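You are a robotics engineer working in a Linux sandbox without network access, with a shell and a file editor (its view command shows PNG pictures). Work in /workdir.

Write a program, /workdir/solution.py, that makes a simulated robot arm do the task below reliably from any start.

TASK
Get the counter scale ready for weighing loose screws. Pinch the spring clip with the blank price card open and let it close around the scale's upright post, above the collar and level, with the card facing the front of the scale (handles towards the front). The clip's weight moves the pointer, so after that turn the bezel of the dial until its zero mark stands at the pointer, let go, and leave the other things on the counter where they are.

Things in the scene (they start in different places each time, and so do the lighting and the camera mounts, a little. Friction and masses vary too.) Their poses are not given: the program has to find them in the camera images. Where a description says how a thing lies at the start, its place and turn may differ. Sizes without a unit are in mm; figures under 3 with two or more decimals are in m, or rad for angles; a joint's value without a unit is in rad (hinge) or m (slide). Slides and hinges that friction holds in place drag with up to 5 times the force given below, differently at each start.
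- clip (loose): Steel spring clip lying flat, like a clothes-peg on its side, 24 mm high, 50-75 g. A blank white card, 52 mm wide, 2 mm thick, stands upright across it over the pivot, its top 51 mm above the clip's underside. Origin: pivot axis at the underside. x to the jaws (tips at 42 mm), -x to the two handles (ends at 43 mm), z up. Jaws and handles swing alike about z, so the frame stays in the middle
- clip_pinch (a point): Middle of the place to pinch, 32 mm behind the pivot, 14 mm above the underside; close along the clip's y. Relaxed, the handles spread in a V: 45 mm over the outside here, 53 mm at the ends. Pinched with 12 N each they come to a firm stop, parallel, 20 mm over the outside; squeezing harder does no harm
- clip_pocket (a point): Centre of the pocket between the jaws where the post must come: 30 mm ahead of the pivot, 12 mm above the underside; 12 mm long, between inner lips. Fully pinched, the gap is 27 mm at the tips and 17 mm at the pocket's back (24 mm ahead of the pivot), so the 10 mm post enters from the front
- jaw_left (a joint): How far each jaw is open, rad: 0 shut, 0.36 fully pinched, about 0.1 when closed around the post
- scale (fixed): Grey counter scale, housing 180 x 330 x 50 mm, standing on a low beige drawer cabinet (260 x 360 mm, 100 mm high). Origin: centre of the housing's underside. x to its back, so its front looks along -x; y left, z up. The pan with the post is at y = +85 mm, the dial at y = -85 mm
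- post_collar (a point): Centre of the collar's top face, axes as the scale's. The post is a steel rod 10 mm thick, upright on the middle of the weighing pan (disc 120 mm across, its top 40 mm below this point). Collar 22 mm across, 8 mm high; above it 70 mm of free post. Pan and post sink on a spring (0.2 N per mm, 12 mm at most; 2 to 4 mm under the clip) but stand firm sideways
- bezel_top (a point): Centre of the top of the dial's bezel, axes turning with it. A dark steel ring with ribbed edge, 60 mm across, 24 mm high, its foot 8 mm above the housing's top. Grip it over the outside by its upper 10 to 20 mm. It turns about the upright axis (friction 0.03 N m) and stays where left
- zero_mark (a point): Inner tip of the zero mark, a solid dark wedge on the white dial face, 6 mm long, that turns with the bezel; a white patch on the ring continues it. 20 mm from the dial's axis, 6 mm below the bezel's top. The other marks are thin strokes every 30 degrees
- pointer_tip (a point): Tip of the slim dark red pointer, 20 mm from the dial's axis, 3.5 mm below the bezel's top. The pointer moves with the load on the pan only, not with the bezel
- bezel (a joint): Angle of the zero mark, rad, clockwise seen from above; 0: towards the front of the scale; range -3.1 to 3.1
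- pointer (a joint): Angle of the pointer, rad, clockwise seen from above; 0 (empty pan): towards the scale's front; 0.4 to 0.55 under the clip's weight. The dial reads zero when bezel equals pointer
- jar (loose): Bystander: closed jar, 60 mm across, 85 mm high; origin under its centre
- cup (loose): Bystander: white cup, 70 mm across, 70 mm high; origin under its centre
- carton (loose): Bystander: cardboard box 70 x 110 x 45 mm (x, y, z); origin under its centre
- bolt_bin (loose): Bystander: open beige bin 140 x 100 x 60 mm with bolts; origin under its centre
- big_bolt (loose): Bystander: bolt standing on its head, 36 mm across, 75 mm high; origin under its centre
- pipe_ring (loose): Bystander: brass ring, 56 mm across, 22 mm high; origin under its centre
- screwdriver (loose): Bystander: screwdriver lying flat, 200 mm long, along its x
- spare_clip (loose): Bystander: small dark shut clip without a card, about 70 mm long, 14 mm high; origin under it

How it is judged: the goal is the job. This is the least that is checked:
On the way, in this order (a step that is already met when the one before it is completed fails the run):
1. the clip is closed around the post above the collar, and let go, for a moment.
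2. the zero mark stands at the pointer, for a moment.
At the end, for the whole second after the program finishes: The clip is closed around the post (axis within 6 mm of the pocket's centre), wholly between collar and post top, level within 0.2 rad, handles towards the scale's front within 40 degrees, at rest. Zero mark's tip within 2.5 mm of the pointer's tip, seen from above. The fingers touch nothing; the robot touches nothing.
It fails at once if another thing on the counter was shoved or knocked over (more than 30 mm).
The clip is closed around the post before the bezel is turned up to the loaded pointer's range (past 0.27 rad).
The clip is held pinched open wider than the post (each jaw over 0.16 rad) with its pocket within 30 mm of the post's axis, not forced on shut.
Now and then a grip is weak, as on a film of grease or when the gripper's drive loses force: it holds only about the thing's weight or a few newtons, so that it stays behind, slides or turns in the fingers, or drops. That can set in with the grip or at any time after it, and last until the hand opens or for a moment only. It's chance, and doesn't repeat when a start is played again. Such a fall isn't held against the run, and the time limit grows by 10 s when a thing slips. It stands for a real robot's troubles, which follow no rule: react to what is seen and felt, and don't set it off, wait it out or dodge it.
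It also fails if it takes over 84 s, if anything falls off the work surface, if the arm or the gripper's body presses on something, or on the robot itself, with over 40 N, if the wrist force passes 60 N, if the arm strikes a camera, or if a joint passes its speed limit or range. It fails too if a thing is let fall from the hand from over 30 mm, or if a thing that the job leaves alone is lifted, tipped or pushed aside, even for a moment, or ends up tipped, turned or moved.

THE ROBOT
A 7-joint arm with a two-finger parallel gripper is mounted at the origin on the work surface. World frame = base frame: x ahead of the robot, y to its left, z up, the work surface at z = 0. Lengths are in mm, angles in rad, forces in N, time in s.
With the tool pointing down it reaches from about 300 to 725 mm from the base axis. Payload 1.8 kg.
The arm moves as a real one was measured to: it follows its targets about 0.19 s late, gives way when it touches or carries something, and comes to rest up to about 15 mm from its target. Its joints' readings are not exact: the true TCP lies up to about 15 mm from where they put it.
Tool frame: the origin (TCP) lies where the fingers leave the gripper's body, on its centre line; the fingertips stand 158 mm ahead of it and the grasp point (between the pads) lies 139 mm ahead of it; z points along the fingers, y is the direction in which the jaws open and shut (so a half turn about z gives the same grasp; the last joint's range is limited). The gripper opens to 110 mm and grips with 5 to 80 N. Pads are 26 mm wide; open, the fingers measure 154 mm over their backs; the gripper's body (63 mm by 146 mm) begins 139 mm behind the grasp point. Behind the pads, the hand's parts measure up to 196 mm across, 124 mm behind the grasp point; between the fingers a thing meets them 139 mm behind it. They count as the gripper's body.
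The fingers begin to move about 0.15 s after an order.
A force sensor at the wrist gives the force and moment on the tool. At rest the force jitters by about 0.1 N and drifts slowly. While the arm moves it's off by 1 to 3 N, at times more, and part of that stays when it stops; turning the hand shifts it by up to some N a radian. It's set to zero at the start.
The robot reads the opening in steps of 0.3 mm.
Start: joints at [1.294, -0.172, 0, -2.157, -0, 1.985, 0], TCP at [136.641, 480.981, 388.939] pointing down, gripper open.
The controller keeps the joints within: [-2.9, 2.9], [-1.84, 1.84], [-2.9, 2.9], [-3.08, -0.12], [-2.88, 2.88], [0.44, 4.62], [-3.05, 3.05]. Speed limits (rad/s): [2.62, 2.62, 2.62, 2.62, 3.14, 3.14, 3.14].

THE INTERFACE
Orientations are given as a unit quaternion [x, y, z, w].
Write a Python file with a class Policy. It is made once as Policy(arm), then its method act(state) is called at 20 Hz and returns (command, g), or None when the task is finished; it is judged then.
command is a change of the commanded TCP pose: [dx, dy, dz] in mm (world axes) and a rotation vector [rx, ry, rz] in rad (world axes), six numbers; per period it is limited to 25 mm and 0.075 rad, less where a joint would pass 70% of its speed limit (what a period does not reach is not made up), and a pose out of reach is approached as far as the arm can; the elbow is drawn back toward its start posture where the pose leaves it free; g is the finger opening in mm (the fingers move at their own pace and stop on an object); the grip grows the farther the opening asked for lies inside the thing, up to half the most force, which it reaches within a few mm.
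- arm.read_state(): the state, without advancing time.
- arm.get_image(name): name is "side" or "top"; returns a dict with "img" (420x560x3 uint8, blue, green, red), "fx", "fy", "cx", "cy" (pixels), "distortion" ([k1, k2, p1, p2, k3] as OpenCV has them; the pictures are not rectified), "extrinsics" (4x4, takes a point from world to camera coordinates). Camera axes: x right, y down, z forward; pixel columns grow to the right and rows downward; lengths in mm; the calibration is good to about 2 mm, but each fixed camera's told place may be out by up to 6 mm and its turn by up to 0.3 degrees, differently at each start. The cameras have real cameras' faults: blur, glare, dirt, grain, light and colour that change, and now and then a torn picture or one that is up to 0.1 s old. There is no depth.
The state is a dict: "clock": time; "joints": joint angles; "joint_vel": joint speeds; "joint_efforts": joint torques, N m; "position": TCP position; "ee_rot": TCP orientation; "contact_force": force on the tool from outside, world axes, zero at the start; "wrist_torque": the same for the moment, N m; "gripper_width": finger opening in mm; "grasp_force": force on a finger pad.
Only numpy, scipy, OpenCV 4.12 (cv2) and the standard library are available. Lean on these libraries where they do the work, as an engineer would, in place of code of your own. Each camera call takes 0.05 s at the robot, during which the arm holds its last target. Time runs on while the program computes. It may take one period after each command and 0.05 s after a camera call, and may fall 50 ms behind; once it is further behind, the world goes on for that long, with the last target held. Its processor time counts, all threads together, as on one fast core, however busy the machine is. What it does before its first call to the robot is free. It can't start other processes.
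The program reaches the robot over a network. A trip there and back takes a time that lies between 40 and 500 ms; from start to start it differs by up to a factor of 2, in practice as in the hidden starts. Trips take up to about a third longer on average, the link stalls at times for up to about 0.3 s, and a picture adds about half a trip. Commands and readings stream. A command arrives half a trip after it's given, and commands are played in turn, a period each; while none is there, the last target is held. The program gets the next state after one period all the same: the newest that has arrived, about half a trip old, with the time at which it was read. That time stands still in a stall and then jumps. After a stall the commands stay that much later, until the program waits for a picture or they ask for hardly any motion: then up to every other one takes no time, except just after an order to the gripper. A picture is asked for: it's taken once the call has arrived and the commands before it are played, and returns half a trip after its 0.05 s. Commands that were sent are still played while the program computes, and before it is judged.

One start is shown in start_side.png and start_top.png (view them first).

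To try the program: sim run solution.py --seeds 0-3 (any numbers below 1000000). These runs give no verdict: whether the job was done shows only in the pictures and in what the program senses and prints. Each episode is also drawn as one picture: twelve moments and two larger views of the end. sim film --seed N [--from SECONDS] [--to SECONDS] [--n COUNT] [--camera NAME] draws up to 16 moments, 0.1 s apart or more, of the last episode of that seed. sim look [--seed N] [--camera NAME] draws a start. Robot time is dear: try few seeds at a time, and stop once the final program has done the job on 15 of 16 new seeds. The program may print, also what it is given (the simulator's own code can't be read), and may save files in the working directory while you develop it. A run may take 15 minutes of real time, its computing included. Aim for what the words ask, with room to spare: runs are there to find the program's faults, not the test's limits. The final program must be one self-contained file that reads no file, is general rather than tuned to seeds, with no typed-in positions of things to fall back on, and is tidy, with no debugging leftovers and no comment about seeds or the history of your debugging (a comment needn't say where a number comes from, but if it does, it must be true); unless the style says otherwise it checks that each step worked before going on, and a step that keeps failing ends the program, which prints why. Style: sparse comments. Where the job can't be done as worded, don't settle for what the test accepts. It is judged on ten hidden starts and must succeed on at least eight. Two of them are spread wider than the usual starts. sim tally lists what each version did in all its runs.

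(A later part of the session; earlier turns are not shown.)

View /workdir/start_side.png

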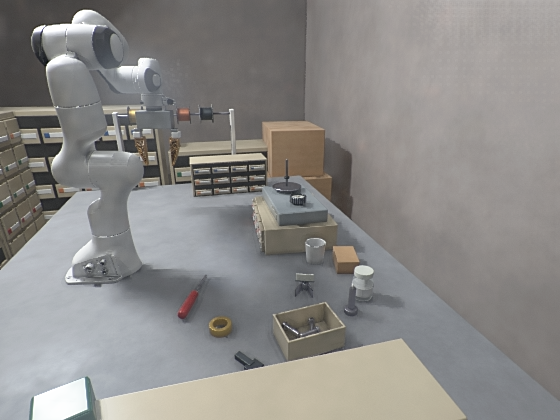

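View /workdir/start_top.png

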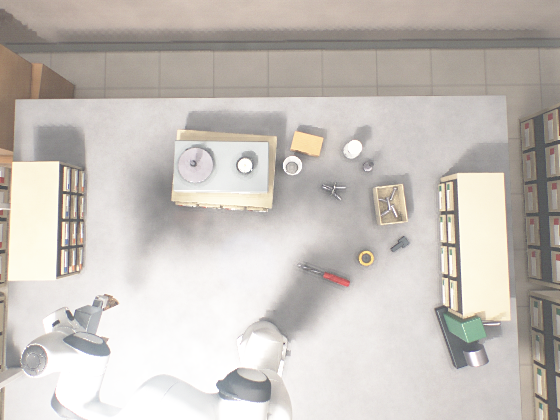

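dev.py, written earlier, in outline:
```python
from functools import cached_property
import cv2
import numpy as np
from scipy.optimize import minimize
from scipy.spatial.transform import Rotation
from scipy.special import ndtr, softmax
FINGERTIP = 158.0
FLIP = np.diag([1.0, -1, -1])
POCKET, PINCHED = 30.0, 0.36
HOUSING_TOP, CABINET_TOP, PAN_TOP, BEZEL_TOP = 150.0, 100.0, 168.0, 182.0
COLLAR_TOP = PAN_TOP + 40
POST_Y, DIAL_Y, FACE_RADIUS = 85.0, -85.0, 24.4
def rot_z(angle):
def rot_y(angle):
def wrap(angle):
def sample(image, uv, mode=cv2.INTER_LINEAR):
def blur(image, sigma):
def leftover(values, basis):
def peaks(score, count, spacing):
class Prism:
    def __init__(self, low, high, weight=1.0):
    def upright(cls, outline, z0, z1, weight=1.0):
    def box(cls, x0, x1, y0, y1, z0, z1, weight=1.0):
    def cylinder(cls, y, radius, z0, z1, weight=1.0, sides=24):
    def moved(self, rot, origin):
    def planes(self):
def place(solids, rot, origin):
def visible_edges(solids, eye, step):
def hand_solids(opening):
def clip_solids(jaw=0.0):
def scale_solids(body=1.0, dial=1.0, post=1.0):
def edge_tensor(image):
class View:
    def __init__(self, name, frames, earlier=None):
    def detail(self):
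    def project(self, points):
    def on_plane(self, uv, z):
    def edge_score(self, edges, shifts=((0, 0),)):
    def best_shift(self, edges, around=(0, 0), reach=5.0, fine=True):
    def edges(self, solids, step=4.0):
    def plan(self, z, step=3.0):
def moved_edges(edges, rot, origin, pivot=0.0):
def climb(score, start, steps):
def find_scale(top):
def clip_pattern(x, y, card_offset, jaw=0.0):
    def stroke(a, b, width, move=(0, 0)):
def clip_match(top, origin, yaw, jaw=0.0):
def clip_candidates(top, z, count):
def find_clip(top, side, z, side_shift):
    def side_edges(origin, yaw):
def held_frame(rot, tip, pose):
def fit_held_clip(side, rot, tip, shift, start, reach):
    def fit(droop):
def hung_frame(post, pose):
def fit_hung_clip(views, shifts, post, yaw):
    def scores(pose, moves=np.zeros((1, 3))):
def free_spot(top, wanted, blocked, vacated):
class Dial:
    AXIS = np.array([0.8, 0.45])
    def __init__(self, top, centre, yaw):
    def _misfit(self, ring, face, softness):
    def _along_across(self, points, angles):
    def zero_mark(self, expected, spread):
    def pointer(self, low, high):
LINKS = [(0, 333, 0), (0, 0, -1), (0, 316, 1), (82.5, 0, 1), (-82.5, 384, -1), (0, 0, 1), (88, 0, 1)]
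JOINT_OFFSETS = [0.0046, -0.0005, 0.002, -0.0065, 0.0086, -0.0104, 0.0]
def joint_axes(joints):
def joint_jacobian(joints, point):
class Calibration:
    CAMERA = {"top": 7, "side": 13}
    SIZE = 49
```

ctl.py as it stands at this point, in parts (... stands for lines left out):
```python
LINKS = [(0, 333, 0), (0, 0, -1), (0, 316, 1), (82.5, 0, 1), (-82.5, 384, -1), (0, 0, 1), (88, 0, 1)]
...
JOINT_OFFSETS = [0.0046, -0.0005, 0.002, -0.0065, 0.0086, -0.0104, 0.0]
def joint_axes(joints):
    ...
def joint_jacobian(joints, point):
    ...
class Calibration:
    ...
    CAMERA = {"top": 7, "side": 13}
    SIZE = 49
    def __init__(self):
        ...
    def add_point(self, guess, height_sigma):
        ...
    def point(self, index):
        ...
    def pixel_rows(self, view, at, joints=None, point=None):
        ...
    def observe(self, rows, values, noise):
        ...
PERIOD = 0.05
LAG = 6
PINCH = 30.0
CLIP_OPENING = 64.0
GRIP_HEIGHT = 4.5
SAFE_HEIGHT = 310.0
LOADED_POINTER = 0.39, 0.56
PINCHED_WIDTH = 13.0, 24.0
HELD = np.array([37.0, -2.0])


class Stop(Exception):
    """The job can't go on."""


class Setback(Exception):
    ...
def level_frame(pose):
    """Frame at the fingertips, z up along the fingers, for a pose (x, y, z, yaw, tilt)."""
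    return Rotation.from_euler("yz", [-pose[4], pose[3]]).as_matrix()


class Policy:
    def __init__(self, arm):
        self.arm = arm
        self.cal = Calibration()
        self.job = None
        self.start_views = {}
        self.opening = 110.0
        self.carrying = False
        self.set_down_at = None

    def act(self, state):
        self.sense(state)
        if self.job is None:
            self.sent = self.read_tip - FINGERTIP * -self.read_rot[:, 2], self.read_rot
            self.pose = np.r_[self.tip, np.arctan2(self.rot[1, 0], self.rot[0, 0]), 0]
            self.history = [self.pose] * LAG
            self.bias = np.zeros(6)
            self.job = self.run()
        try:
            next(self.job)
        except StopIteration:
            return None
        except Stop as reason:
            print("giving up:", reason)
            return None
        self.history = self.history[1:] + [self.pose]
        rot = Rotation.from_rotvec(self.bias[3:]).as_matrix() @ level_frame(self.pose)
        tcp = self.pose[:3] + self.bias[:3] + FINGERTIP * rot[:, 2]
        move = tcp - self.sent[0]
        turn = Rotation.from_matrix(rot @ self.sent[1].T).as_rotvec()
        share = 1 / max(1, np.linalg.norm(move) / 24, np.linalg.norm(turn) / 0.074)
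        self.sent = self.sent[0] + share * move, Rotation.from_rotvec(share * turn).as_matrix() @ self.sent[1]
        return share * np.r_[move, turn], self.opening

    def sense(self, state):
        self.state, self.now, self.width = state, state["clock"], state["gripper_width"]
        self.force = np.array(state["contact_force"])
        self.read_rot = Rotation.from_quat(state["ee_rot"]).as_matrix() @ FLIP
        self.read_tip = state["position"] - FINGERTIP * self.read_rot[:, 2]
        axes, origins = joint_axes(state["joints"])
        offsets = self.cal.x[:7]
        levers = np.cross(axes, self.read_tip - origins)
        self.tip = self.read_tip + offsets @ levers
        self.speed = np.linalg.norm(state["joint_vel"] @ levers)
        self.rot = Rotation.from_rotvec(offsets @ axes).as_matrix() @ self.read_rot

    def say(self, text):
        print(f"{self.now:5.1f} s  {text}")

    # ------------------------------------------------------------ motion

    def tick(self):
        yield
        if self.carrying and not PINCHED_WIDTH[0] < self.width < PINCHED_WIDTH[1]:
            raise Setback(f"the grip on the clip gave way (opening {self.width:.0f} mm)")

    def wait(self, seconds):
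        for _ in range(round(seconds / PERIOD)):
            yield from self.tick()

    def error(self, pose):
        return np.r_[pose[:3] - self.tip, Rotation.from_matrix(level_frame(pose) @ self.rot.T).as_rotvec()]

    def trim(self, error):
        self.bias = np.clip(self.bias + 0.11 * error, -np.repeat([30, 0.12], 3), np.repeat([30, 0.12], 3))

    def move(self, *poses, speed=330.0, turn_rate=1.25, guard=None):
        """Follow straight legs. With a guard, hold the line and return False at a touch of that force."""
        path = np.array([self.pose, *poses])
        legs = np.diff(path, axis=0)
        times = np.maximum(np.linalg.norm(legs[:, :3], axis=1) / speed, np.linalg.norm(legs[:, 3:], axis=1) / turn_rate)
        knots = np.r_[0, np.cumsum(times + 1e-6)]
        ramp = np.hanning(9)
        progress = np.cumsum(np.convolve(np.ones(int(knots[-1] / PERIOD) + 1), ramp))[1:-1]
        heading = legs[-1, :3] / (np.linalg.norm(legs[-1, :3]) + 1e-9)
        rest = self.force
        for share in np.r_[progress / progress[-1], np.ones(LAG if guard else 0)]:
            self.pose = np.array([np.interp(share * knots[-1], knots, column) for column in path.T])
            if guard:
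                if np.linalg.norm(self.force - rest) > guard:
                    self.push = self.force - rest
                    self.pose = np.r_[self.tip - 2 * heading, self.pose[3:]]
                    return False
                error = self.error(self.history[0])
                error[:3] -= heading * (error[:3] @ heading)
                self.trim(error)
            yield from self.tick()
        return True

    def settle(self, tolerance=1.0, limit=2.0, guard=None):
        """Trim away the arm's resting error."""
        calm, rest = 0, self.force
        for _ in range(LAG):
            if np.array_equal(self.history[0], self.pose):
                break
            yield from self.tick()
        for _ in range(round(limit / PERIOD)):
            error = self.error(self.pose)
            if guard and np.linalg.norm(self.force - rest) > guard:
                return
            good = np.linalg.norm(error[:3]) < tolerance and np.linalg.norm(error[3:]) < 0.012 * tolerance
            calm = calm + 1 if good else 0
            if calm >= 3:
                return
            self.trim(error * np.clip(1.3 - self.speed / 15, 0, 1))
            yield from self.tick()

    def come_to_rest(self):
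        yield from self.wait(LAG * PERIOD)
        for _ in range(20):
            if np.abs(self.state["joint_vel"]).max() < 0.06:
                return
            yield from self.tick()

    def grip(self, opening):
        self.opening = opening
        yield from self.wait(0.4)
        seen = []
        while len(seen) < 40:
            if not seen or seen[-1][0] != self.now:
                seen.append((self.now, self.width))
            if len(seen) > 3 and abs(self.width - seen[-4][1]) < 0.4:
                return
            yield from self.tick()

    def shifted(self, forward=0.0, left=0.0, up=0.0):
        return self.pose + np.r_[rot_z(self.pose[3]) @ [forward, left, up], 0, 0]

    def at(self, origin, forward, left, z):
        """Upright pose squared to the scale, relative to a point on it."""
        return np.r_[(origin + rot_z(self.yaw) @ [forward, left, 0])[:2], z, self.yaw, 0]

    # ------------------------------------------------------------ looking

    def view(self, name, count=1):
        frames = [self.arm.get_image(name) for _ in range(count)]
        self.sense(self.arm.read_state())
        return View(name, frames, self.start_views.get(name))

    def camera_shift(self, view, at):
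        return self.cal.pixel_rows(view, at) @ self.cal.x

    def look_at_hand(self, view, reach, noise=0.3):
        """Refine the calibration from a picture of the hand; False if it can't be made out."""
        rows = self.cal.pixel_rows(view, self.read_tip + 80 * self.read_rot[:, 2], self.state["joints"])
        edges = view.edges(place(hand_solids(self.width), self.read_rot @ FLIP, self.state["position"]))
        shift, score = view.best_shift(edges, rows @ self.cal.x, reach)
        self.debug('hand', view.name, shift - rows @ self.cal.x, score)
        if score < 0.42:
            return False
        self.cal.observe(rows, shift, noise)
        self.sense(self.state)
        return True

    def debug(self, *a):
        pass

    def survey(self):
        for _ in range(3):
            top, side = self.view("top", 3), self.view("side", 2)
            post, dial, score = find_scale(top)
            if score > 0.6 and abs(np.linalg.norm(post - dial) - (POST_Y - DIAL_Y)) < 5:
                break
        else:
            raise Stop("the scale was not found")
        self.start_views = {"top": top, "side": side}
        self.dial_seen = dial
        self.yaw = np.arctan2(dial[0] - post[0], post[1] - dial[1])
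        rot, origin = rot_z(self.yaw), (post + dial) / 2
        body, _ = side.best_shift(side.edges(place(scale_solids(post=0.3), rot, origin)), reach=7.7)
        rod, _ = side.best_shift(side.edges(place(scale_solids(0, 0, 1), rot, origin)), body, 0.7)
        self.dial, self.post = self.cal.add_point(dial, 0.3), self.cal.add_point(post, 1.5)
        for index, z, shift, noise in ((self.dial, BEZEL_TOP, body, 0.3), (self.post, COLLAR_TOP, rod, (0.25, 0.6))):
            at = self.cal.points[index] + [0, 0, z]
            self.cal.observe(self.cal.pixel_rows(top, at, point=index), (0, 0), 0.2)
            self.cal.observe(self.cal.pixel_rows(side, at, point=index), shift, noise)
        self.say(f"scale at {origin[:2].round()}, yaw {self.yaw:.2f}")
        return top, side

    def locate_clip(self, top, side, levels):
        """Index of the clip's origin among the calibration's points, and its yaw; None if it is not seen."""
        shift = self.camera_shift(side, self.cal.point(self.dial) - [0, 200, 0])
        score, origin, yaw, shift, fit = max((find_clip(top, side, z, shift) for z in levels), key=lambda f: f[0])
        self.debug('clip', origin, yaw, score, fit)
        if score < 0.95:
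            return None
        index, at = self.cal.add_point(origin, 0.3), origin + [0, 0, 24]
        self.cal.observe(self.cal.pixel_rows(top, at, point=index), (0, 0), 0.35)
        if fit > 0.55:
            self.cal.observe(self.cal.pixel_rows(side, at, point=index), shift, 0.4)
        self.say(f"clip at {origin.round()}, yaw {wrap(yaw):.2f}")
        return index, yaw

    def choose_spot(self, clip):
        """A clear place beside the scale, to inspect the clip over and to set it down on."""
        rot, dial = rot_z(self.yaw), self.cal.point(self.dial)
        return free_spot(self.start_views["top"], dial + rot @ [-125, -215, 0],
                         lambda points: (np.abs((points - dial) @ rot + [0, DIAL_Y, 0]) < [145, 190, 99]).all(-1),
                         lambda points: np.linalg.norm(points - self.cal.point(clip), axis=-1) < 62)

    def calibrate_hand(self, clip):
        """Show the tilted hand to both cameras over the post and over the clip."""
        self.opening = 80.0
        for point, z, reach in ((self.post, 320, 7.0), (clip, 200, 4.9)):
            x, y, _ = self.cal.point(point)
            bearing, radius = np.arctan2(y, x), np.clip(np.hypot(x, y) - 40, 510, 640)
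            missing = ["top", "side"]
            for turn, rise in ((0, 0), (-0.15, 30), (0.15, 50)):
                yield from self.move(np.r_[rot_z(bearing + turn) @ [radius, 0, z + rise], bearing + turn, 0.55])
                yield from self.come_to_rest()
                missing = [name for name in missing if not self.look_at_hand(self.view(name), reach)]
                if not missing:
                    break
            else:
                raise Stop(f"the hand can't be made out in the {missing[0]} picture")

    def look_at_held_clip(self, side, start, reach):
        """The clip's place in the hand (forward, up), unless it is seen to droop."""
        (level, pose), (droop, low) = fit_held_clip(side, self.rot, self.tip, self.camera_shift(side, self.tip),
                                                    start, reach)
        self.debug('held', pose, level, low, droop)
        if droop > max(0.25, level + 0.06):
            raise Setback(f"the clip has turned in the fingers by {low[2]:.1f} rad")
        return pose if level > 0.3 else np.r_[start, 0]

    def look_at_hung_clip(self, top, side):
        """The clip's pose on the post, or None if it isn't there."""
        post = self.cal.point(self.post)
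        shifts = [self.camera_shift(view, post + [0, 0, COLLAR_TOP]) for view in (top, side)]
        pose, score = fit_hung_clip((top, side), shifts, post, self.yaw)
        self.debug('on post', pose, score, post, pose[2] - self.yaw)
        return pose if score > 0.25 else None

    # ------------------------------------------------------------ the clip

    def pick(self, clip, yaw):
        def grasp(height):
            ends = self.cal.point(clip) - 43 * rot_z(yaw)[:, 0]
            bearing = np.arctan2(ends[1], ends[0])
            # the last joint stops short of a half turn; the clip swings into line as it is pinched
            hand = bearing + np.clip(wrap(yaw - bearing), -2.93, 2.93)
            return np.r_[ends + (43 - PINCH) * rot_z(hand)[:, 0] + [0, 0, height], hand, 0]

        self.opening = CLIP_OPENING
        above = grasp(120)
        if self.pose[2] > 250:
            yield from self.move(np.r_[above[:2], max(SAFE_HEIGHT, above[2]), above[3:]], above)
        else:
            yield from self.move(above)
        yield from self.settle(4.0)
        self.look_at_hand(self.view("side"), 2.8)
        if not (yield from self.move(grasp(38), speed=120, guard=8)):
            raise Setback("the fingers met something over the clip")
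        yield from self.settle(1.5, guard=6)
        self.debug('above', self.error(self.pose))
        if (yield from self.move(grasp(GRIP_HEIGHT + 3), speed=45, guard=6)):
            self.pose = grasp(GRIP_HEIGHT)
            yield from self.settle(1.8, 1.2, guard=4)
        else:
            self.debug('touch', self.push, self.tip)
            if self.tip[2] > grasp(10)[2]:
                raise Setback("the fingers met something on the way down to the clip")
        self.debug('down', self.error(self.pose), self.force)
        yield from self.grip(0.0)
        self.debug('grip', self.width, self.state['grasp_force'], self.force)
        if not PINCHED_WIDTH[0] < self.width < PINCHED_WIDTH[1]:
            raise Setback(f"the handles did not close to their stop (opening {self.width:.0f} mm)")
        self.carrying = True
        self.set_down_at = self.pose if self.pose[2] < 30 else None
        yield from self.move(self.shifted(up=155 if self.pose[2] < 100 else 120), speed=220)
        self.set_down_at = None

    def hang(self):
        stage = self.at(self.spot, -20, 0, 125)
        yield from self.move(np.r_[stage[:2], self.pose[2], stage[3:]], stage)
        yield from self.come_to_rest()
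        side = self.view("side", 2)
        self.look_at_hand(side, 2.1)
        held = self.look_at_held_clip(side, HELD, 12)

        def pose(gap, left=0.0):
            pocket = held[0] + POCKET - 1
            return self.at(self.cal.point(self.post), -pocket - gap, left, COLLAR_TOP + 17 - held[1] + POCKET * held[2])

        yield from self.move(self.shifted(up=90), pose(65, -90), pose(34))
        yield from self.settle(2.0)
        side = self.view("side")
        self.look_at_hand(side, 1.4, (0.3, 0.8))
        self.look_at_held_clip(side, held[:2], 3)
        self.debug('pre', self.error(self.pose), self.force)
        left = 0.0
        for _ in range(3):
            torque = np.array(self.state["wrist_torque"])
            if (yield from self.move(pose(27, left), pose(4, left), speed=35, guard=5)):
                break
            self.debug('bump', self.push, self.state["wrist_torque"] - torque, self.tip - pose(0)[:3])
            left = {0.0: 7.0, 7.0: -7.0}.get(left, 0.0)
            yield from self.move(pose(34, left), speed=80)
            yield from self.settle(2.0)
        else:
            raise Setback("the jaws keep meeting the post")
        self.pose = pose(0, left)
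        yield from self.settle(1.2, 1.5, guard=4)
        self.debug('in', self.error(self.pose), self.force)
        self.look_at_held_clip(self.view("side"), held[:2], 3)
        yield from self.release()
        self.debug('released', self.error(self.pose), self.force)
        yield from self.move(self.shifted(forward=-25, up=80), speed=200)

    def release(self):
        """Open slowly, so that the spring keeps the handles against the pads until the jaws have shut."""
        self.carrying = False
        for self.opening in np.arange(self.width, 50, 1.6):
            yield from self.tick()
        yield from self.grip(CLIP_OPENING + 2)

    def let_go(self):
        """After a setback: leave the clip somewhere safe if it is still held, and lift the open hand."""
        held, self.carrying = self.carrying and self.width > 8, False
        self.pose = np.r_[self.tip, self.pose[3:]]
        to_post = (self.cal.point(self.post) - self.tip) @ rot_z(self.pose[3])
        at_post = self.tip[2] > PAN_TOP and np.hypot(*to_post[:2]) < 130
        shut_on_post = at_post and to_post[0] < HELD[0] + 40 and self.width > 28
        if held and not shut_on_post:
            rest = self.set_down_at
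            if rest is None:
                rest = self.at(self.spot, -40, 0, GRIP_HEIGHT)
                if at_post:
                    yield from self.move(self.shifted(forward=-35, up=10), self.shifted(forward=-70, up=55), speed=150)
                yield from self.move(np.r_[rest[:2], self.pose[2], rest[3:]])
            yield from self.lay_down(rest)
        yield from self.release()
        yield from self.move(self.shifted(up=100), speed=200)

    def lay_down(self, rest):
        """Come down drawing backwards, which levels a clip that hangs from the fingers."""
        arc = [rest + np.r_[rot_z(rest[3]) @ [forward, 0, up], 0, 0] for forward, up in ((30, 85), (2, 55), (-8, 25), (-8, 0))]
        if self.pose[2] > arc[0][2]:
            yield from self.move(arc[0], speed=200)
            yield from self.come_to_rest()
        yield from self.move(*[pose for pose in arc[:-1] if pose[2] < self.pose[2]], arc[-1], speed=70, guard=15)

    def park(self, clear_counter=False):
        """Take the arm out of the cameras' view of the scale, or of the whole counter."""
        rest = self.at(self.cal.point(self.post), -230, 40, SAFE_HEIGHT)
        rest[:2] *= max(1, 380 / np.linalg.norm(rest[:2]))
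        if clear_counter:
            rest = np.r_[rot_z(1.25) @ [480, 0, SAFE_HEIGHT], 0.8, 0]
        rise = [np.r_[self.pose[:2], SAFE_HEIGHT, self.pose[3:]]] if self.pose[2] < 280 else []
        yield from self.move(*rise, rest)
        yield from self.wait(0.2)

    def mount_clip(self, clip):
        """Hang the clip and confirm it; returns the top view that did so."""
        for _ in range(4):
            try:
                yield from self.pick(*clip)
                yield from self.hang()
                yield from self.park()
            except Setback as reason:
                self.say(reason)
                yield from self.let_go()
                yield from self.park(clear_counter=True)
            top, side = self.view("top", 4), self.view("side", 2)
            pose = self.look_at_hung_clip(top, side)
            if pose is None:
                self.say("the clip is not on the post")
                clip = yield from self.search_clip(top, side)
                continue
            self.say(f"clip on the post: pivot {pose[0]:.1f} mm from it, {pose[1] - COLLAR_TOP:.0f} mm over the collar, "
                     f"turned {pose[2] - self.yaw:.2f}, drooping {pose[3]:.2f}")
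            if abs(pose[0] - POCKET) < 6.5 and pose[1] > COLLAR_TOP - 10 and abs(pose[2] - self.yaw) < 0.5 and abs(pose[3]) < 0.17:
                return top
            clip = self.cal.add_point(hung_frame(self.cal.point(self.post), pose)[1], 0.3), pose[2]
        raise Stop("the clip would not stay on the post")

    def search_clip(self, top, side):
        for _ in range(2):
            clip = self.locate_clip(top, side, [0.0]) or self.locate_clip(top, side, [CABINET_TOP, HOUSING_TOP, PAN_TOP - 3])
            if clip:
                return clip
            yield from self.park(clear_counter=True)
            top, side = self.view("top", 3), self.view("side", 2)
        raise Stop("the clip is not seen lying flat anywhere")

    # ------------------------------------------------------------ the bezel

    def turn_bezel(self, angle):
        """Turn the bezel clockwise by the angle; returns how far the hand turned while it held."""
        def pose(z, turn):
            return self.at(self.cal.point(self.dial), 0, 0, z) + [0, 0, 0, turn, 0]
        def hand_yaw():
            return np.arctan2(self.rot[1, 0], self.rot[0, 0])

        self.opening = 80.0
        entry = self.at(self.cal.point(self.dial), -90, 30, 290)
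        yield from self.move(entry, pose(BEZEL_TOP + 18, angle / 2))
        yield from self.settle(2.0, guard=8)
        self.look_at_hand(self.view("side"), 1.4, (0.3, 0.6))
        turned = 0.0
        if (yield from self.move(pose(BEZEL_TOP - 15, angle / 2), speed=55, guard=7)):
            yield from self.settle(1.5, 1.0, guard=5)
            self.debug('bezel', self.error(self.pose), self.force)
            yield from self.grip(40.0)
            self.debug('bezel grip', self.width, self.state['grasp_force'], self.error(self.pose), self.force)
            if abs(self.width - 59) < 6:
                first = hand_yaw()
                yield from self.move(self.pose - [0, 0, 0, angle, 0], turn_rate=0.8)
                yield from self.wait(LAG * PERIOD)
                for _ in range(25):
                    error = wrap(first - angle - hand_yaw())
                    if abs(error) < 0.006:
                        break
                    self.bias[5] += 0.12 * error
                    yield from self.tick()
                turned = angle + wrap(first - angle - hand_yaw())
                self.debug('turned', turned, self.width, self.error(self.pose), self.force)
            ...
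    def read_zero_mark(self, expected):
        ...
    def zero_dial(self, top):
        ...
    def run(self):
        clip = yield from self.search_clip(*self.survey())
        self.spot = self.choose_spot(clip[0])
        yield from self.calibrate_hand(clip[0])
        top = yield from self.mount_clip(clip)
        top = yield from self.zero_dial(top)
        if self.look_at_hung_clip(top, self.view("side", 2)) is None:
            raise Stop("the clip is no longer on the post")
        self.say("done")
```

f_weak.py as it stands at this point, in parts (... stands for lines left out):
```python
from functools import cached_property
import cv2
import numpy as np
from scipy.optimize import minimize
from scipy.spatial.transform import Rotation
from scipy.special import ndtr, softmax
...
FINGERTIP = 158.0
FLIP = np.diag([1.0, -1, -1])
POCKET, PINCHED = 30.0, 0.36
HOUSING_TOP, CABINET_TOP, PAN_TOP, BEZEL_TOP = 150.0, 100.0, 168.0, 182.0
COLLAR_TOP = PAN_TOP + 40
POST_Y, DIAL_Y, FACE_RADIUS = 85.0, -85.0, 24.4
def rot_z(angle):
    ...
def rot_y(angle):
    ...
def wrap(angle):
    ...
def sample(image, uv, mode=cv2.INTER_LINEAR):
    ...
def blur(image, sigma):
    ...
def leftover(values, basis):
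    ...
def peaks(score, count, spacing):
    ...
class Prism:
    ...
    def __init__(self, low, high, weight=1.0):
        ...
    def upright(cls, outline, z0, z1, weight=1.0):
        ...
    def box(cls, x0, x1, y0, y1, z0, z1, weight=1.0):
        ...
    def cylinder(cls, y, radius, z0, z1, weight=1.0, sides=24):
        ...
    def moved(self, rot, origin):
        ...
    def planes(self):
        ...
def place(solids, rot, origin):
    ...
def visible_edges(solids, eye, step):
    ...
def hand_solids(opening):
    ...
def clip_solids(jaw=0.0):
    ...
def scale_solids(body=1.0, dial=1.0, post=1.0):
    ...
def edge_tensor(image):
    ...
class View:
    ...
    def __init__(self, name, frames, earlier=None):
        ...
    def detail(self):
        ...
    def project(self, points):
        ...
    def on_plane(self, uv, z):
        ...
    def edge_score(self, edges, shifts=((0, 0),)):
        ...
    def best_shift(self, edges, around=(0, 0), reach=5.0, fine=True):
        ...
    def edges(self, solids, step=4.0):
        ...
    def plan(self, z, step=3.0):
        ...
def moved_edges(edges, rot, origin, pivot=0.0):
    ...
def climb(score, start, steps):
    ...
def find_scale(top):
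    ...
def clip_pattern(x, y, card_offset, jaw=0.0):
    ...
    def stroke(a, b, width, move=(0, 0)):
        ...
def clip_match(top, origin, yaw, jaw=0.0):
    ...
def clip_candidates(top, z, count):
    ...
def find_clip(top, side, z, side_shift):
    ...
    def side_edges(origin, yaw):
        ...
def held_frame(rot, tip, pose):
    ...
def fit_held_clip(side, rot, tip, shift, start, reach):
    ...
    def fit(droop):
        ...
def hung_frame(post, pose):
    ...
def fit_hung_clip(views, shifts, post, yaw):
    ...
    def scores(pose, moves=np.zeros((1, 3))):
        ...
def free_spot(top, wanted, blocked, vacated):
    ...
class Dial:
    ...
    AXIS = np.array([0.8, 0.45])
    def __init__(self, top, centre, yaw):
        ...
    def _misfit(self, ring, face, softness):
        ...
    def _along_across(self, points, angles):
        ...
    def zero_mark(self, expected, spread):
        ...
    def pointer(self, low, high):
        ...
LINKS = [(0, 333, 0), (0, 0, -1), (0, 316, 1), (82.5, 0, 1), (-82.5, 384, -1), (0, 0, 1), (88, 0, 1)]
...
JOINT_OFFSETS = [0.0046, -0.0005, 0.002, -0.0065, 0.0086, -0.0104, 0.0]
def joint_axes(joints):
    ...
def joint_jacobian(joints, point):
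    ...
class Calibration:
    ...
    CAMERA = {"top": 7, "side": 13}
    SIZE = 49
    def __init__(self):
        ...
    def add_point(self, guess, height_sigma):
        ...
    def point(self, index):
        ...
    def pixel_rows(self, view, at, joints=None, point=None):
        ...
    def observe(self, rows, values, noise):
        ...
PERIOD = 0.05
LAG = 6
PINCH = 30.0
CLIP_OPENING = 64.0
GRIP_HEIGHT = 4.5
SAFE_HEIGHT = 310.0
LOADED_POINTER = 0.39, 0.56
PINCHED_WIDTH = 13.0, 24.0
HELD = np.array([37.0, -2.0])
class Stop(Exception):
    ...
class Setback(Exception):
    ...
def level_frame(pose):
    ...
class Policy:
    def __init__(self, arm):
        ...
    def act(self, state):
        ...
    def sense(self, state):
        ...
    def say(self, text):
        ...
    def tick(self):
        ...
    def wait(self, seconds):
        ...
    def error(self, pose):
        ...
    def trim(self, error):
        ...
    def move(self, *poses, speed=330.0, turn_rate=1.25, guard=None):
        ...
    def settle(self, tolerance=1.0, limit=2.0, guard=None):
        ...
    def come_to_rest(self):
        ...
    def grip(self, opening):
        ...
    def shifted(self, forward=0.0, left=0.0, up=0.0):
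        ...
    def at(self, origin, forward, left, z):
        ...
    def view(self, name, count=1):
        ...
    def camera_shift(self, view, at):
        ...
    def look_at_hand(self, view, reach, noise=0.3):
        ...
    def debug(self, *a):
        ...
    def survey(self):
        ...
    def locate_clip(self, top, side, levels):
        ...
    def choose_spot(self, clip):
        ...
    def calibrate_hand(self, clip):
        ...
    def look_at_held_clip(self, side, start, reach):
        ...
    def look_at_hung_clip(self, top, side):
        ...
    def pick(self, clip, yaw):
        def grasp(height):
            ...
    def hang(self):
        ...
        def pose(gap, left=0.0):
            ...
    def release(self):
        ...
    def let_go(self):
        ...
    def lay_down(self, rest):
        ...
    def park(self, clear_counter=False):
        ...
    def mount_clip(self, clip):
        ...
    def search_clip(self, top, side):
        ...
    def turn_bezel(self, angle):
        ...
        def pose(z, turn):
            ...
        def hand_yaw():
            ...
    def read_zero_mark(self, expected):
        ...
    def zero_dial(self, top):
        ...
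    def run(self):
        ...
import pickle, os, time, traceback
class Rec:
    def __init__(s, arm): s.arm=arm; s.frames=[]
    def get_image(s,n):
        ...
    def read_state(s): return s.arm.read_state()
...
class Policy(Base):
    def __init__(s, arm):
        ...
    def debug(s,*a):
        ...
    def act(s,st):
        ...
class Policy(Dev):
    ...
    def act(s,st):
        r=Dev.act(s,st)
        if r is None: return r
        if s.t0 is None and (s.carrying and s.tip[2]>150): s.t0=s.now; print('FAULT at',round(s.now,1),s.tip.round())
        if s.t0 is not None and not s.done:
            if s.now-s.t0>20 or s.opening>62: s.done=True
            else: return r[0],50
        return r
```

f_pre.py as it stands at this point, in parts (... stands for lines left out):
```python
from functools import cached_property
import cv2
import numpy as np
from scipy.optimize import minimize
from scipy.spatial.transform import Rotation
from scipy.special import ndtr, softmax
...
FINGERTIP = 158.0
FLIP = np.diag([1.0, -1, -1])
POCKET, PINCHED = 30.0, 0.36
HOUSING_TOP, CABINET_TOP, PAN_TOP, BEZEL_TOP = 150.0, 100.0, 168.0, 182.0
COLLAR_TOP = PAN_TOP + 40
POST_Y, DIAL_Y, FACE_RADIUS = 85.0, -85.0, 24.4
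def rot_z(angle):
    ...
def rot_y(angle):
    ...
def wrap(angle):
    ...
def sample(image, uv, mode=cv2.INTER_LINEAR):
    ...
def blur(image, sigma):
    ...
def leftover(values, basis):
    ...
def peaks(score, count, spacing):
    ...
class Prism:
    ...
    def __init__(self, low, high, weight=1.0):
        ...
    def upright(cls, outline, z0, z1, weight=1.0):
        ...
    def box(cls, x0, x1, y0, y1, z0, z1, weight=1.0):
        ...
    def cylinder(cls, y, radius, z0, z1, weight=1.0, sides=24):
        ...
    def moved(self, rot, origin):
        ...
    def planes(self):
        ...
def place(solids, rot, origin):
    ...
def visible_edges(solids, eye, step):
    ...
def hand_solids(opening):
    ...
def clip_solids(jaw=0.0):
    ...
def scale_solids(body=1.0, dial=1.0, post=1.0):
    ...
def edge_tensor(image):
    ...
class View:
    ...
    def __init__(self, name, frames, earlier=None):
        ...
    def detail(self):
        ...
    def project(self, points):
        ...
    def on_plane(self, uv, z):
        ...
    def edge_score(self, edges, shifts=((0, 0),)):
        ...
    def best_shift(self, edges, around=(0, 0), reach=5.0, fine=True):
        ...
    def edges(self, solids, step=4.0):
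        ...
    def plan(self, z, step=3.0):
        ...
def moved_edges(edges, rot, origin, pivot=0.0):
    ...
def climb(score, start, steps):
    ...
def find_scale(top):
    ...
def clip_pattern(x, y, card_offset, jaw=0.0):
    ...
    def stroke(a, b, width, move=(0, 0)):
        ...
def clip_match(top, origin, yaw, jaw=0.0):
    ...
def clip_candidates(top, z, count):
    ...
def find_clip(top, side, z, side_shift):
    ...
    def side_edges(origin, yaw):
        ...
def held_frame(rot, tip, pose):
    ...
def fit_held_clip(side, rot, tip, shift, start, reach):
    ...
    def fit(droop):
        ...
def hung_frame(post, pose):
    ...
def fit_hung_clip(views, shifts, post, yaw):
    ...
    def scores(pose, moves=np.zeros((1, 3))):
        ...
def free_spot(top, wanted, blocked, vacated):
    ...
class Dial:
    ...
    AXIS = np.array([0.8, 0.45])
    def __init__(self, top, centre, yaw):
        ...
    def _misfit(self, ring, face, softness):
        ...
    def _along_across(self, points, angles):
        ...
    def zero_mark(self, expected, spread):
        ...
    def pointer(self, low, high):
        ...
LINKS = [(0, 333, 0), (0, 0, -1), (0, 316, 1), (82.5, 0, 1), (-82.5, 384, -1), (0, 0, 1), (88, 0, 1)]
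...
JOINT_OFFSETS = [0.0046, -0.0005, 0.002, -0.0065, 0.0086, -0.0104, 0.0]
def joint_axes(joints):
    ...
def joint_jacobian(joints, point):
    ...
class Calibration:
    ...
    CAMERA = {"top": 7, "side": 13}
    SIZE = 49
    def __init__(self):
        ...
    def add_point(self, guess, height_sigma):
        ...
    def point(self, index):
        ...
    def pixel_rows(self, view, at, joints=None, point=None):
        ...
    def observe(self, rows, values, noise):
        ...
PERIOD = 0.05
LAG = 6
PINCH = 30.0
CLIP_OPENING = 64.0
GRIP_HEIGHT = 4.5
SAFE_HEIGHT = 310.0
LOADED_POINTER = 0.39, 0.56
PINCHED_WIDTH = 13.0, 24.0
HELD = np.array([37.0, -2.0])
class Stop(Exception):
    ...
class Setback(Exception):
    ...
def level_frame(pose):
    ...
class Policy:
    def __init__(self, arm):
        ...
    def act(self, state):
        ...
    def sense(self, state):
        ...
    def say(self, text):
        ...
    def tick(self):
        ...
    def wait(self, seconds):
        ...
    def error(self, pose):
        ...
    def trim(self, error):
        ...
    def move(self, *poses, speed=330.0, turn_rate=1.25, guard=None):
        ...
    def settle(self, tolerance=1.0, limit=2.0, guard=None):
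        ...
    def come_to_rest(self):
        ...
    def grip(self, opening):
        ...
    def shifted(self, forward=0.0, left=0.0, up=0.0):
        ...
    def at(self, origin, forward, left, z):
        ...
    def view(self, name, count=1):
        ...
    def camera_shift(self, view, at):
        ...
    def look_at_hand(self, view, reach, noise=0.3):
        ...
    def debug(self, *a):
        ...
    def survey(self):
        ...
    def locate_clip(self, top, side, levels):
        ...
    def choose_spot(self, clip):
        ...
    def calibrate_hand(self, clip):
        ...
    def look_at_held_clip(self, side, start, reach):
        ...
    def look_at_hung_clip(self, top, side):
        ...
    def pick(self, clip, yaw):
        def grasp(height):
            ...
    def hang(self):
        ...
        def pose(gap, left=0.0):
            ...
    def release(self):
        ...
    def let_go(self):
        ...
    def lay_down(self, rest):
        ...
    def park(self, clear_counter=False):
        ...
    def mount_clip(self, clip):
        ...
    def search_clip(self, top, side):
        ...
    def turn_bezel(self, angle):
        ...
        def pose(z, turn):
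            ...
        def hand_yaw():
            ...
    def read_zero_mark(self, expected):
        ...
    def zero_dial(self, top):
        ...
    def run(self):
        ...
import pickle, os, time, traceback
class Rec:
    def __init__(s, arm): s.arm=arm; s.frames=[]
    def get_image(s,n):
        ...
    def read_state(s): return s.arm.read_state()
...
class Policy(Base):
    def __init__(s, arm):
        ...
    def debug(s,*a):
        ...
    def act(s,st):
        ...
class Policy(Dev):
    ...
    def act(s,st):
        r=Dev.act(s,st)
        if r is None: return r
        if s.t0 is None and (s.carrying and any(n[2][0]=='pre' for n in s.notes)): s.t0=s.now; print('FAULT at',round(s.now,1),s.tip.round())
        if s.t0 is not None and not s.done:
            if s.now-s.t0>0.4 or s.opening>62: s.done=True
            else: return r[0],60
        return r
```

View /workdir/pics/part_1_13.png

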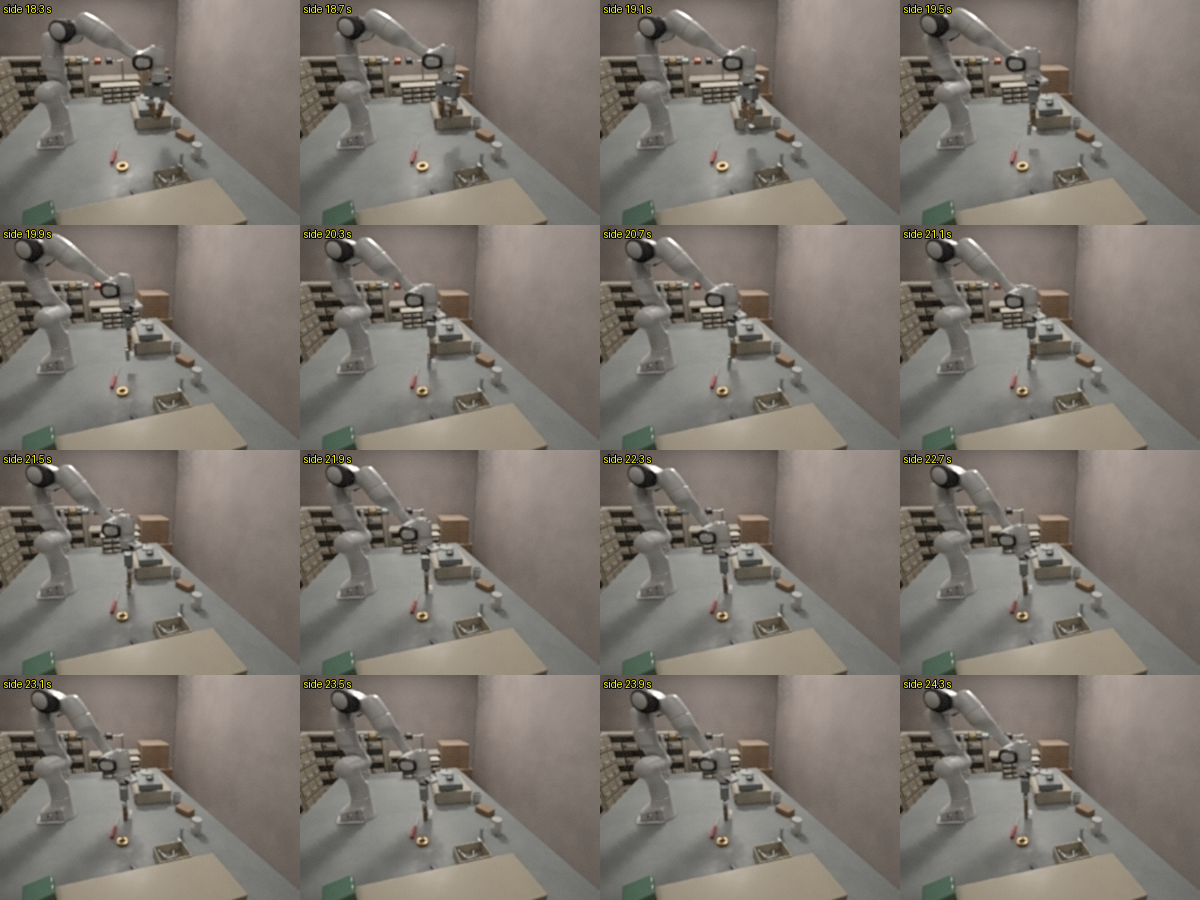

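```bash
cd /workdir; python3 - <<'E'
s=open('ctl.py').read()
def rep(a,b):
    global s
    assert a in s, a
    s=s.replace(a,b)
def between(a,b,new):
    global s
    i=s.index(a);j=s.index(b,i);s=s[:i]+new+s[j:]

rep('''"""Follow straight legs. With a guard, hold the line and return False at a touch of that force."""''','''"""Follow straight legs. With a guard, stop and return False at a touch of that force."""''')
between("            if guard:\n                if np.linalg","            yield from self.tick()\n        return True",'''            if guard and np.linalg.norm(self.force - rest) > guard:
                self.debug('guard', self.force - rest, self.tip)
                self.pose = np.r_[self.tip - 2 * heading, self.pose[3:]]
                return False
            if guard and len(poses) == 1:
                # a careful approach also holds its line
                error = self.error(self.history[0])
                error[:3] -= heading * (error[:3] @ heading)
                self.trim(error)
''')
rep("            calm = calm + 1 if good else 0\n","            calm = calm + 1 if good and self.speed < 15 else 0\n")
rep('''if np.abs(self.state["joint_vel"]).max() < 0.06:''','''if self.speed < 15 and np.abs(self.state["joint_vel"]).max() < 0.08:''')
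between("    def grip(self","    def shifted",'''    def grip(self, opening):
        """Order an opening and wait until the fingers have got there or rest on something."""
        self.opening = opening
        yield from self.wait(0.25)
        widths = {}
        for _ in range(36):
            widths[self.now] = self.width
            recent = list(widths.values())[-3:]
            arrived = abs(self.width - opening) < 2 or (self.width > opening and self.state["grasp_force"] > 1)
            if arrived and len(recent) == 3 and np.ptp(recent) < 0.6:
                return
            yield from self.tick()

''')
rep('''    def view(self, name, count=1):
''','''    def view(self, name, count=1, new_edges_only=True):
''')
rep("self.start_views.get(name))","self.start_views.get(name) if new_edges_only else None)")
rep("if score < 0.95:","if score < 1.05:")
rep("max(0.25, level + 0.06)","max(0.17, level + 0.07)")
rep("return pose if score > 0.25 else None","return pose if score > 0.15 else None")
rep("yield from self.move(np.r_[above[:2], max(SAFE_HEIGHT, above[2]), above[3:]], above)","over = above[:2] * min(1, 640 / np.linalg.norm(above[:2]))\n            yield from self.move(np.r_[over, max(SAFE_HEIGHT, above[2]), above[3:]], above)")
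rep('''        else:
            self.debug('touch', self.push, self.tip)
            if self.tip[2] > grasp(10)[2]:
                raise Setback("the fingers met something on the way down to the clip")
''','''        elif self.tip[2] > grasp(10)[2]:
            raise Setback("the fingers met something on the way down to the clip")
''')
rep("        self.set_down_at = self.pose if self.pose[2] < 30 else None\n","")
rep("        self.set_down_at = None\n","")
between("        left = 0.0\n","        self.pose = pose(0, left)",'''        for left in (0.0, 7.0, -7.0):
            if left:
                yield from self.move(pose(30, left), speed=80)
                yield from self.settle(2.0)
            if (yield from self.move(pose(4, left), speed=35, guard=5)):
                break
            self.say("a jaw met the post")
            yield from self.move(pose(30, left), speed=80)
        else:
            raise Setback("the jaws keep meeting the post")
''')
between("        yield from self.release()\n        self.debug('released'","    def park(",'''        self.carrying = False
        yield from self.ease(46.5)
        self.debug('eased', self.width, self.state["grasp_force"])
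        if self.state["grasp_force"] > 1.5:
            # jaws that had shut on the post would no longer spread the handles this far
            yield from self.grip(0.0)
            self.carrying = True
            raise Setback("the post is not between the jaws")
        yield from self.grip(CLIP_OPENING)
        self.debug('released', self.error(self.pose), self.force)
        yield from self.move(self.shifted(forward=-25, up=80), speed=200)

    def ease(self, opening):
        """Open slowly, so that the clip's spring keeps its handles against the pads."""
        for self.opening in np.arange(self.width, opening, 1.6):
            yield from self.tick()
        yield from self.grip(opening)

    def let_go(self):
        """After a setback: leave the clip somewhere safe if it is still held, and lift the open hand."""
        held, self.carrying = self.carrying, False
        yield from self.come_to_rest()
        ahead, aside, _ = (self.cal.point(self.post) - self.tip) @ rot_z(self.pose[3])
        at_post = self.tip[2] > PAN_TOP and np.hypot(ahead, aside) < 130
        shut_on_post = at_post and ahead < HELD[0] + 38 and self.width > 28
        if held and self.width > EMPTY_WIDTH and not shut_on_post:
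            if at_post:
                yield from self.move(self.shifted(forward=-35, up=10), self.shifted(forward=-70, up=55), speed=150)
            yield from self.lay_down()
        if EMPTY_WIDTH < self.width < 50:
            yield from self.ease(50.0)
        if self.width > EMPTY_WIDTH:
            yield from self.grip(CLIP_OPENING)
        yield from self.move(self.shifted(up=max(40, 110 - self.pose[2])), speed=200)

    def lay_down(self):
        """Set the clip down in a backward arc, which levels it if it hangs from the fingers."""
        start = self.at(self.spot, 25, 0, 88)
        height = max(self.pose[2], 160)
        yield from self.move(np.r_[self.pose[:2], height, self.pose[3:]], np.r_[start[:2], height, start[3:]])
        if self.width < EMPTY_WIDTH:
            return
        yield from self.move(start, speed=200)
        yield from self.settle(4.0, 1.0, guard=8)
        if self.width < 36:
            yield from self.ease(36.0)
        arc = ((25, 68), (-15, 60), (-42, 45), (-57, 25), (-62, GRIP_HEIGHT + 1))
        yield from self.move(*[self.at(self.spot, forward, 0, z) for forward, z in arc], speed=80, guard=15)

''')
rep("HELD = np.array","EMPTY_WIDTH = 8.0\nHELD = np.array")
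rep("clip = yield from self.search_clip(top, side)\n                continue","clip = yield from self.search_clip()\n                continue")
rep("if abs(pose[0] - POCKET) < 6.5 and pose[1] > COLLAR_TOP - 10 and abs(pose[2] - self.yaw) < 0.5 and abs(pose[3]) < 0.17:","off = np.abs(pose - [POCKET, COLLAR_TOP + 20, self.yaw, 0])\n            if np.all(off < [6, 30, 0.5, 0.17]):")
between("    def search_clip","    # ------------------------------------------------------------ the bezel",'''    def search_clip(self):
        for _ in range(2):
            top, side = self.view("top", 3, False), self.view("side", 2, False)
            for levels in ([0.0], [CABINET_TOP, HOUSING_TOP, PAN_TOP - 3]):
                clip = self.locate_clip(top, side, levels)
                if clip:
                    return clip
            yield from self.park(clear_counter=True)
        raise Stop("the clip is not seen lying flat with its card up")

''')
rep("clip = yield from self.search_clip(*self.survey())","clip = self.locate_clip(*self.survey(), [0.0]) or (yield from self.search_clip())")
between("                for _ in range(25):\n                    error = wrap(first","                turned = angle +",'''                for _ in range(25):
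                    error = wrap(first - angle - hand_yaw())
                    if abs(self.state["joint_vel"][6]) < 0.05:
                        if abs(error) < 0.008:
                            break
                        self.bias[5] += 0.12 * error
                    yield from self.tick()
''')
open('ctl.py','w').write(s)
E
cat vis.py ctl.py devtail.py > dev.py; python3 -c "import dev"; mv runs/* old/
mk(){ sed "s/TRIG/$2/;s/DUR/$3/;s/OPEN/$4/" fault.py | cat dev.py - > f_$1.py; }
mk weak "s.carrying and s.tip[2]>150" 20 50
mk droop "s.carrying and s.tip[2]>100" 0.7 50
mk weakpost "s.carrying and any(n[2][0]=='pre' for n in s.notes)" 20 42
cat dev.py - > f_side.py <<'E'
    def hang(s):
        if not hasattr(s,'once'): s.once=1; s.cal.points[s.post]=s.cal.points[s.post]+[0,12,0]; undo=True
        try: yield from Base.hang(s)
        finally:
            if s.once==1: s.once=2; s.cal.points[s.post]=s.cal.points[s.post]-[0,12,0]
E
sim run f_weak.py --seeds 13 > o1.txt; sim run f_droop.py --seeds 20 > o2.txt; sim run f_weakpost.py --seeds 21 > o3.txt; sim run f_side.py --seeds 22 > o4.txt; cat o[1-4].txt | grep -v -e ' hand ' -e printed -e above -e ' down \[' -e ' pre ' -e ' in \[' -e released -e 'bezel' | cut -c1-160
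```

```text
seed 13: ran (36.94 s, 3.48 s of it while the program computed)
  peaks (forces smoothed over 0.04 s; joint_speed as a share of its limit): {'wrist_N': 3.85, 'joint_speed': 0.64}
      1.1 s  scale at [610. 199.], yaw -0.13
      1.1 clip [583.62, -143.24, 0.0] 1.338 1.459 0.762
      1.1 s  clip at [ 584. -143.    0.], yaw 1.34
     16.8 grip 16.592 39.955 [0.22, 0.06, 0.63]
    FAULT at 18.2 [ 579. -175.  151.]
     18.7 s  the grip on the clip gave way (opening 36 mm)
     30.3 on post [11.15, 220.59, 0.57, -0.42] -0.0 [615.89, 281.79, 0.34] 0.7
     30.3 s  the clip is not on the post
     31.7 clip [774.5, 41.83, 0.0] 1.728 0.942 0.519
     31.7 clip [403.01, -124.03, 150.0] 6.072 0.683 0.292
     34.3 clip [301.26, -240.71, 0.0] 4.402 0.751 0.427
     34.3 clip [403.02, -124.12, 150.0] 6.069 0.7 0.303
    giving up: the clip is not seen lying flat with its card up
    runs/r226382_28316.pkl [ 0.0045 -0.0003  0.0021 -0.0057  0.0086 -0.0099  0.    ]
seed 13 drawn, picture: /workdir/pics/film_47_13.png
1 run
seed 20: ran (72.22 s, 2.76 s of it while the program computed)
  peaks (forces smoothed over 0.04 s; joint_speed as a share of its limit): {'wrist_N': 7.58, 'joint_speed': 0.6}
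      0.9 s  scale at [581. 217.], yaw 0.07
      0.9 clip [511.19, -341.36, 0.0] 0.474 1.587 0.935
      0.9 s  clip at [ 511. -341.    0.], yaw 0.47
     15.8 grip 16.592 39.944 [0.94, -0.09, 0.95]
    FAULT at 16.8 [ 495. -351.  111.]
     17.1 s  the grip on the clip gave way (opening 39 mm)
     30.7 on post [38.18, 231.05, -0.5, 0.12] -0.049 [576.47, 308.18, 0.2] -0.568
     30.7 s  the clip is not on the post
     31.8 clip [446.13, -101.24, 0.0] 0.014 1.484 0.891
     31.8 s  clip at [ 446. -101.    0.], yaw 0.01
     44.0 grip 16.32 39.973 [1.92, -0.92, 0.49]
     46.5 held [34.75, -2.0, 0.0] 0.688 [34.0, 1.0, 0.2] 0.426
     50.0 held [34.75, -2.75, 0.1] 0.222 [31.75, -0.5, 0.2] 0.161
     52.5 held [37.75, -3.5, 0.05] 0.299 [37.75, -0.5, 0.2] 0.187
     53.8 eased 46.512 0.0
     57.2 on post [33.69, 209.73, 0.12, 0.03] 0.462 [576.75, 308.24, 0.17] 0.057
     57.2 s  clip on the post: pivot 33.7 mm from it, 2 mm over the collar, turned 0.06, drooping 0.03
     57.2 dial 0.519 0.519 [[-0.66, 14.28], [-0.66, 15.32]]
     57.2 s  pointer at 0.519, zero mark at -0.657
     66.2 turned 1.168 57.12 [0.98, 0.44, 1.68, 0.0, 0.01, -0.01] [1.76, -0.2, -0.7]
     69.8 after [0.48, 15.48] 0.511
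     69.8 s  zero mark expected at 0.511, seen at 0.477
     70.3 on post [33.66, 209.94, 0.13, 0.03] 0.451 [576.75, 308.27, 0.19] 0.058
     70.3 s  done
    runs/r226498_30189.pkl [ 0.0049  0.0002  0.0024 -0.006   0.0088 -0.0103  0.    ]
seed 20 drawn, picture: /workdir/pics/film_48_20.png
1 run
seed 21: ran (75.85 s, 3.28 s of it while the program computed)
  peaks (forces smoothed over 0.04 s; joint_speed as a share of its limit): {'wrist_N': 5.66, 'joint_speed': 0.62}
      0.8 s  scale at [553. 127.], yaw -0.18
      0.8 clip [631.69, -237.42, 0.0] 0.985 1.312 0.761
      0.8 s  clip at [ 632. -237.    0.], yaw 0.98
     16.2 grip 16.32 39.982 [0.36, 0.08, 0.39]
     19.3 held [37.0, 1.75, 0.1] 0.529 [34.75, 4.0, 0.2] 0.374
     23.6 held [40.0, 1.75, 0.05] 0.283 [35.5, 3.25, 0.2] 0.123
    FAULT at 23.6 [463. 222. 226.]
     24.0 s  the grip on the clip gave way (opening 35 mm)
     38.6 on post [49.27, 221.59, -0.89, -0.02] -0.037 [561.59, 204.51, 0.12] -0.712
     38.6 s  the clip is not on the post
     39.8 clip [354.31, -168.77, 0.0] 6.07 1.405 0.786
     39.8 s  clip at [ 354. -169.    0.], yaw -0.21
     48.7 grip 16.32 40.002 [-0.03, -0.84, 0.45]
     51.5 held [38.5, -3.5, 0.0] 0.466 [32.5, 4.0, 0.2] 0.322
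     55.3 held [41.5, -2.0, 0.0] 0.178 [38.5, -2.0, 0.5] 0.083
     57.6 held [39.25, -2.75, 0.1] 0.169 [37.75, -2.0, 0.2] 0.063
     59.0 eased 46.512 0.041
     62.2 on post [30.5, 211.31, -0.18, -0.02] 0.269 [561.6, 205.1, 0.07] -0.006
     62.2 s  clip on the post: pivot 30.5 mm from it, 3 mm over the collar, turned -0.01, drooping -0.02
     62.2 dial 0.441 0.441 [[0.04, 13.52], [0.03, 13.84]]
     62.2 s  pointer at 0.441, zero mark at 0.033
     70.2 turned 0.4 56.576 [-0.15, 0.87, 0.23, 0.0, 0.0, -0.01] [-0.48, -0.89, 0.15]
     73.6 after [0.44, 13.92] 0.433
     73.6 s  zero mark expected at 0.433, seen at 0.442
     74.0 on post [30.61, 211.08, -0.2, -0.02] 0.281 [561.63, 205.15, 0.09] -0.019
     74.0 s  done
    runs/r226602_524.pkl [ 0.0045  0.0008  0.0021 -0.0065  0.0086 -0.0101  0.    ]
seed 21 drawn, picture: /workdir/pics/film_49_21.png
1 run
seed 22: ran (73.51 s, 3.14 s of it while the program computed)
  peaks (forces smoothed over 0.04 s; joint_speed as a share of its limit): {'wrist_N': 7.02, 'joint_speed': 0.44}
      0.9 s  scale at [448. 214.], yaw 0.08
      0.9 clip [466.42, -243.58, 0.0] 5.177 1.304 0.751
      0.9 s  clip at [ 466. -244.    0.], yaw -1.11
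     15.4 grip 16.32 39.999 [0.35, 0.6, 0.4]
     18.6 held [36.25, 0.25, 0.1] 0.587 [31.75, 4.0, 0.2] 0.413
     23.2 held [37.0, -1.25, 0.0] 0.179 [36.25, 1.0, 1.0] 0.044
     25.9 held [34.75, -1.25, 0.1] 0.227 [33.25, 1.75, 0.2] 0.198
     27.4 eased 46.512 0.07
     30.8 on post [31.05, 217.96, -0.22, -0.21] 0.364 [442.33, 301.54, 0.2] -0.298
     30.8 s  clip on the post: pivot 31.1 mm from it, 10 mm over the collar, turned -0.30, drooping -0.21
     41.1 grip 16.592 39.97 [0.01, 0.61, -0.33]
     46.1 held [29.5, 1.0, 0.0] 0.477 [28.75, -0.5, 0.2] 0.25
     49.6 held [31.75, 1.0, 0.05] 0.152 [31.75, -0.5, 0.4] 0.107
     53.5 held [31.0, 0.25, 0.05] 0.236 [30.25, 2.5, 0.2] 0.161
     55.1 eased 46.512 0.0
     58.4 on post [32.0, 207.57, 0.07, -0.01] 0.282 [442.33, 301.47, 0.17] -0.004
     58.4 s  clip on the post: pivot 32.0 mm from it, -0 mm over the collar, turned -0.00, drooping -0.01
     58.4 dial 0.408 0.403 [[-0.52, 10.87], [-0.51, 11.43]]
     58.4 s  pointer at 0.408, zero mark at -0.515
     67.6 turned 0.915 57.12 [-1.04, 0.44, 0.21, -0.01, 0.0, -0.01] [0.88, 0.96, -0.19]
     71.3 after [0.41, 10.21] 0.4
     71.3 s  zero mark expected at 0.400, seen at 0.408
     71.7 on post [32.71, 207.66, 0.07, -0.01] 0.275 [442.43, 301.55, 0.17] -0.006
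     71.7 s  done
    runs/r226715_3448.pkl [ 0.004  -0.0011  0.0015 -0.0054  0.0087 -0.0104  0.    ]
seed 22 drawn, picture: /workdir/pics/film_50_22.png
1 run
```

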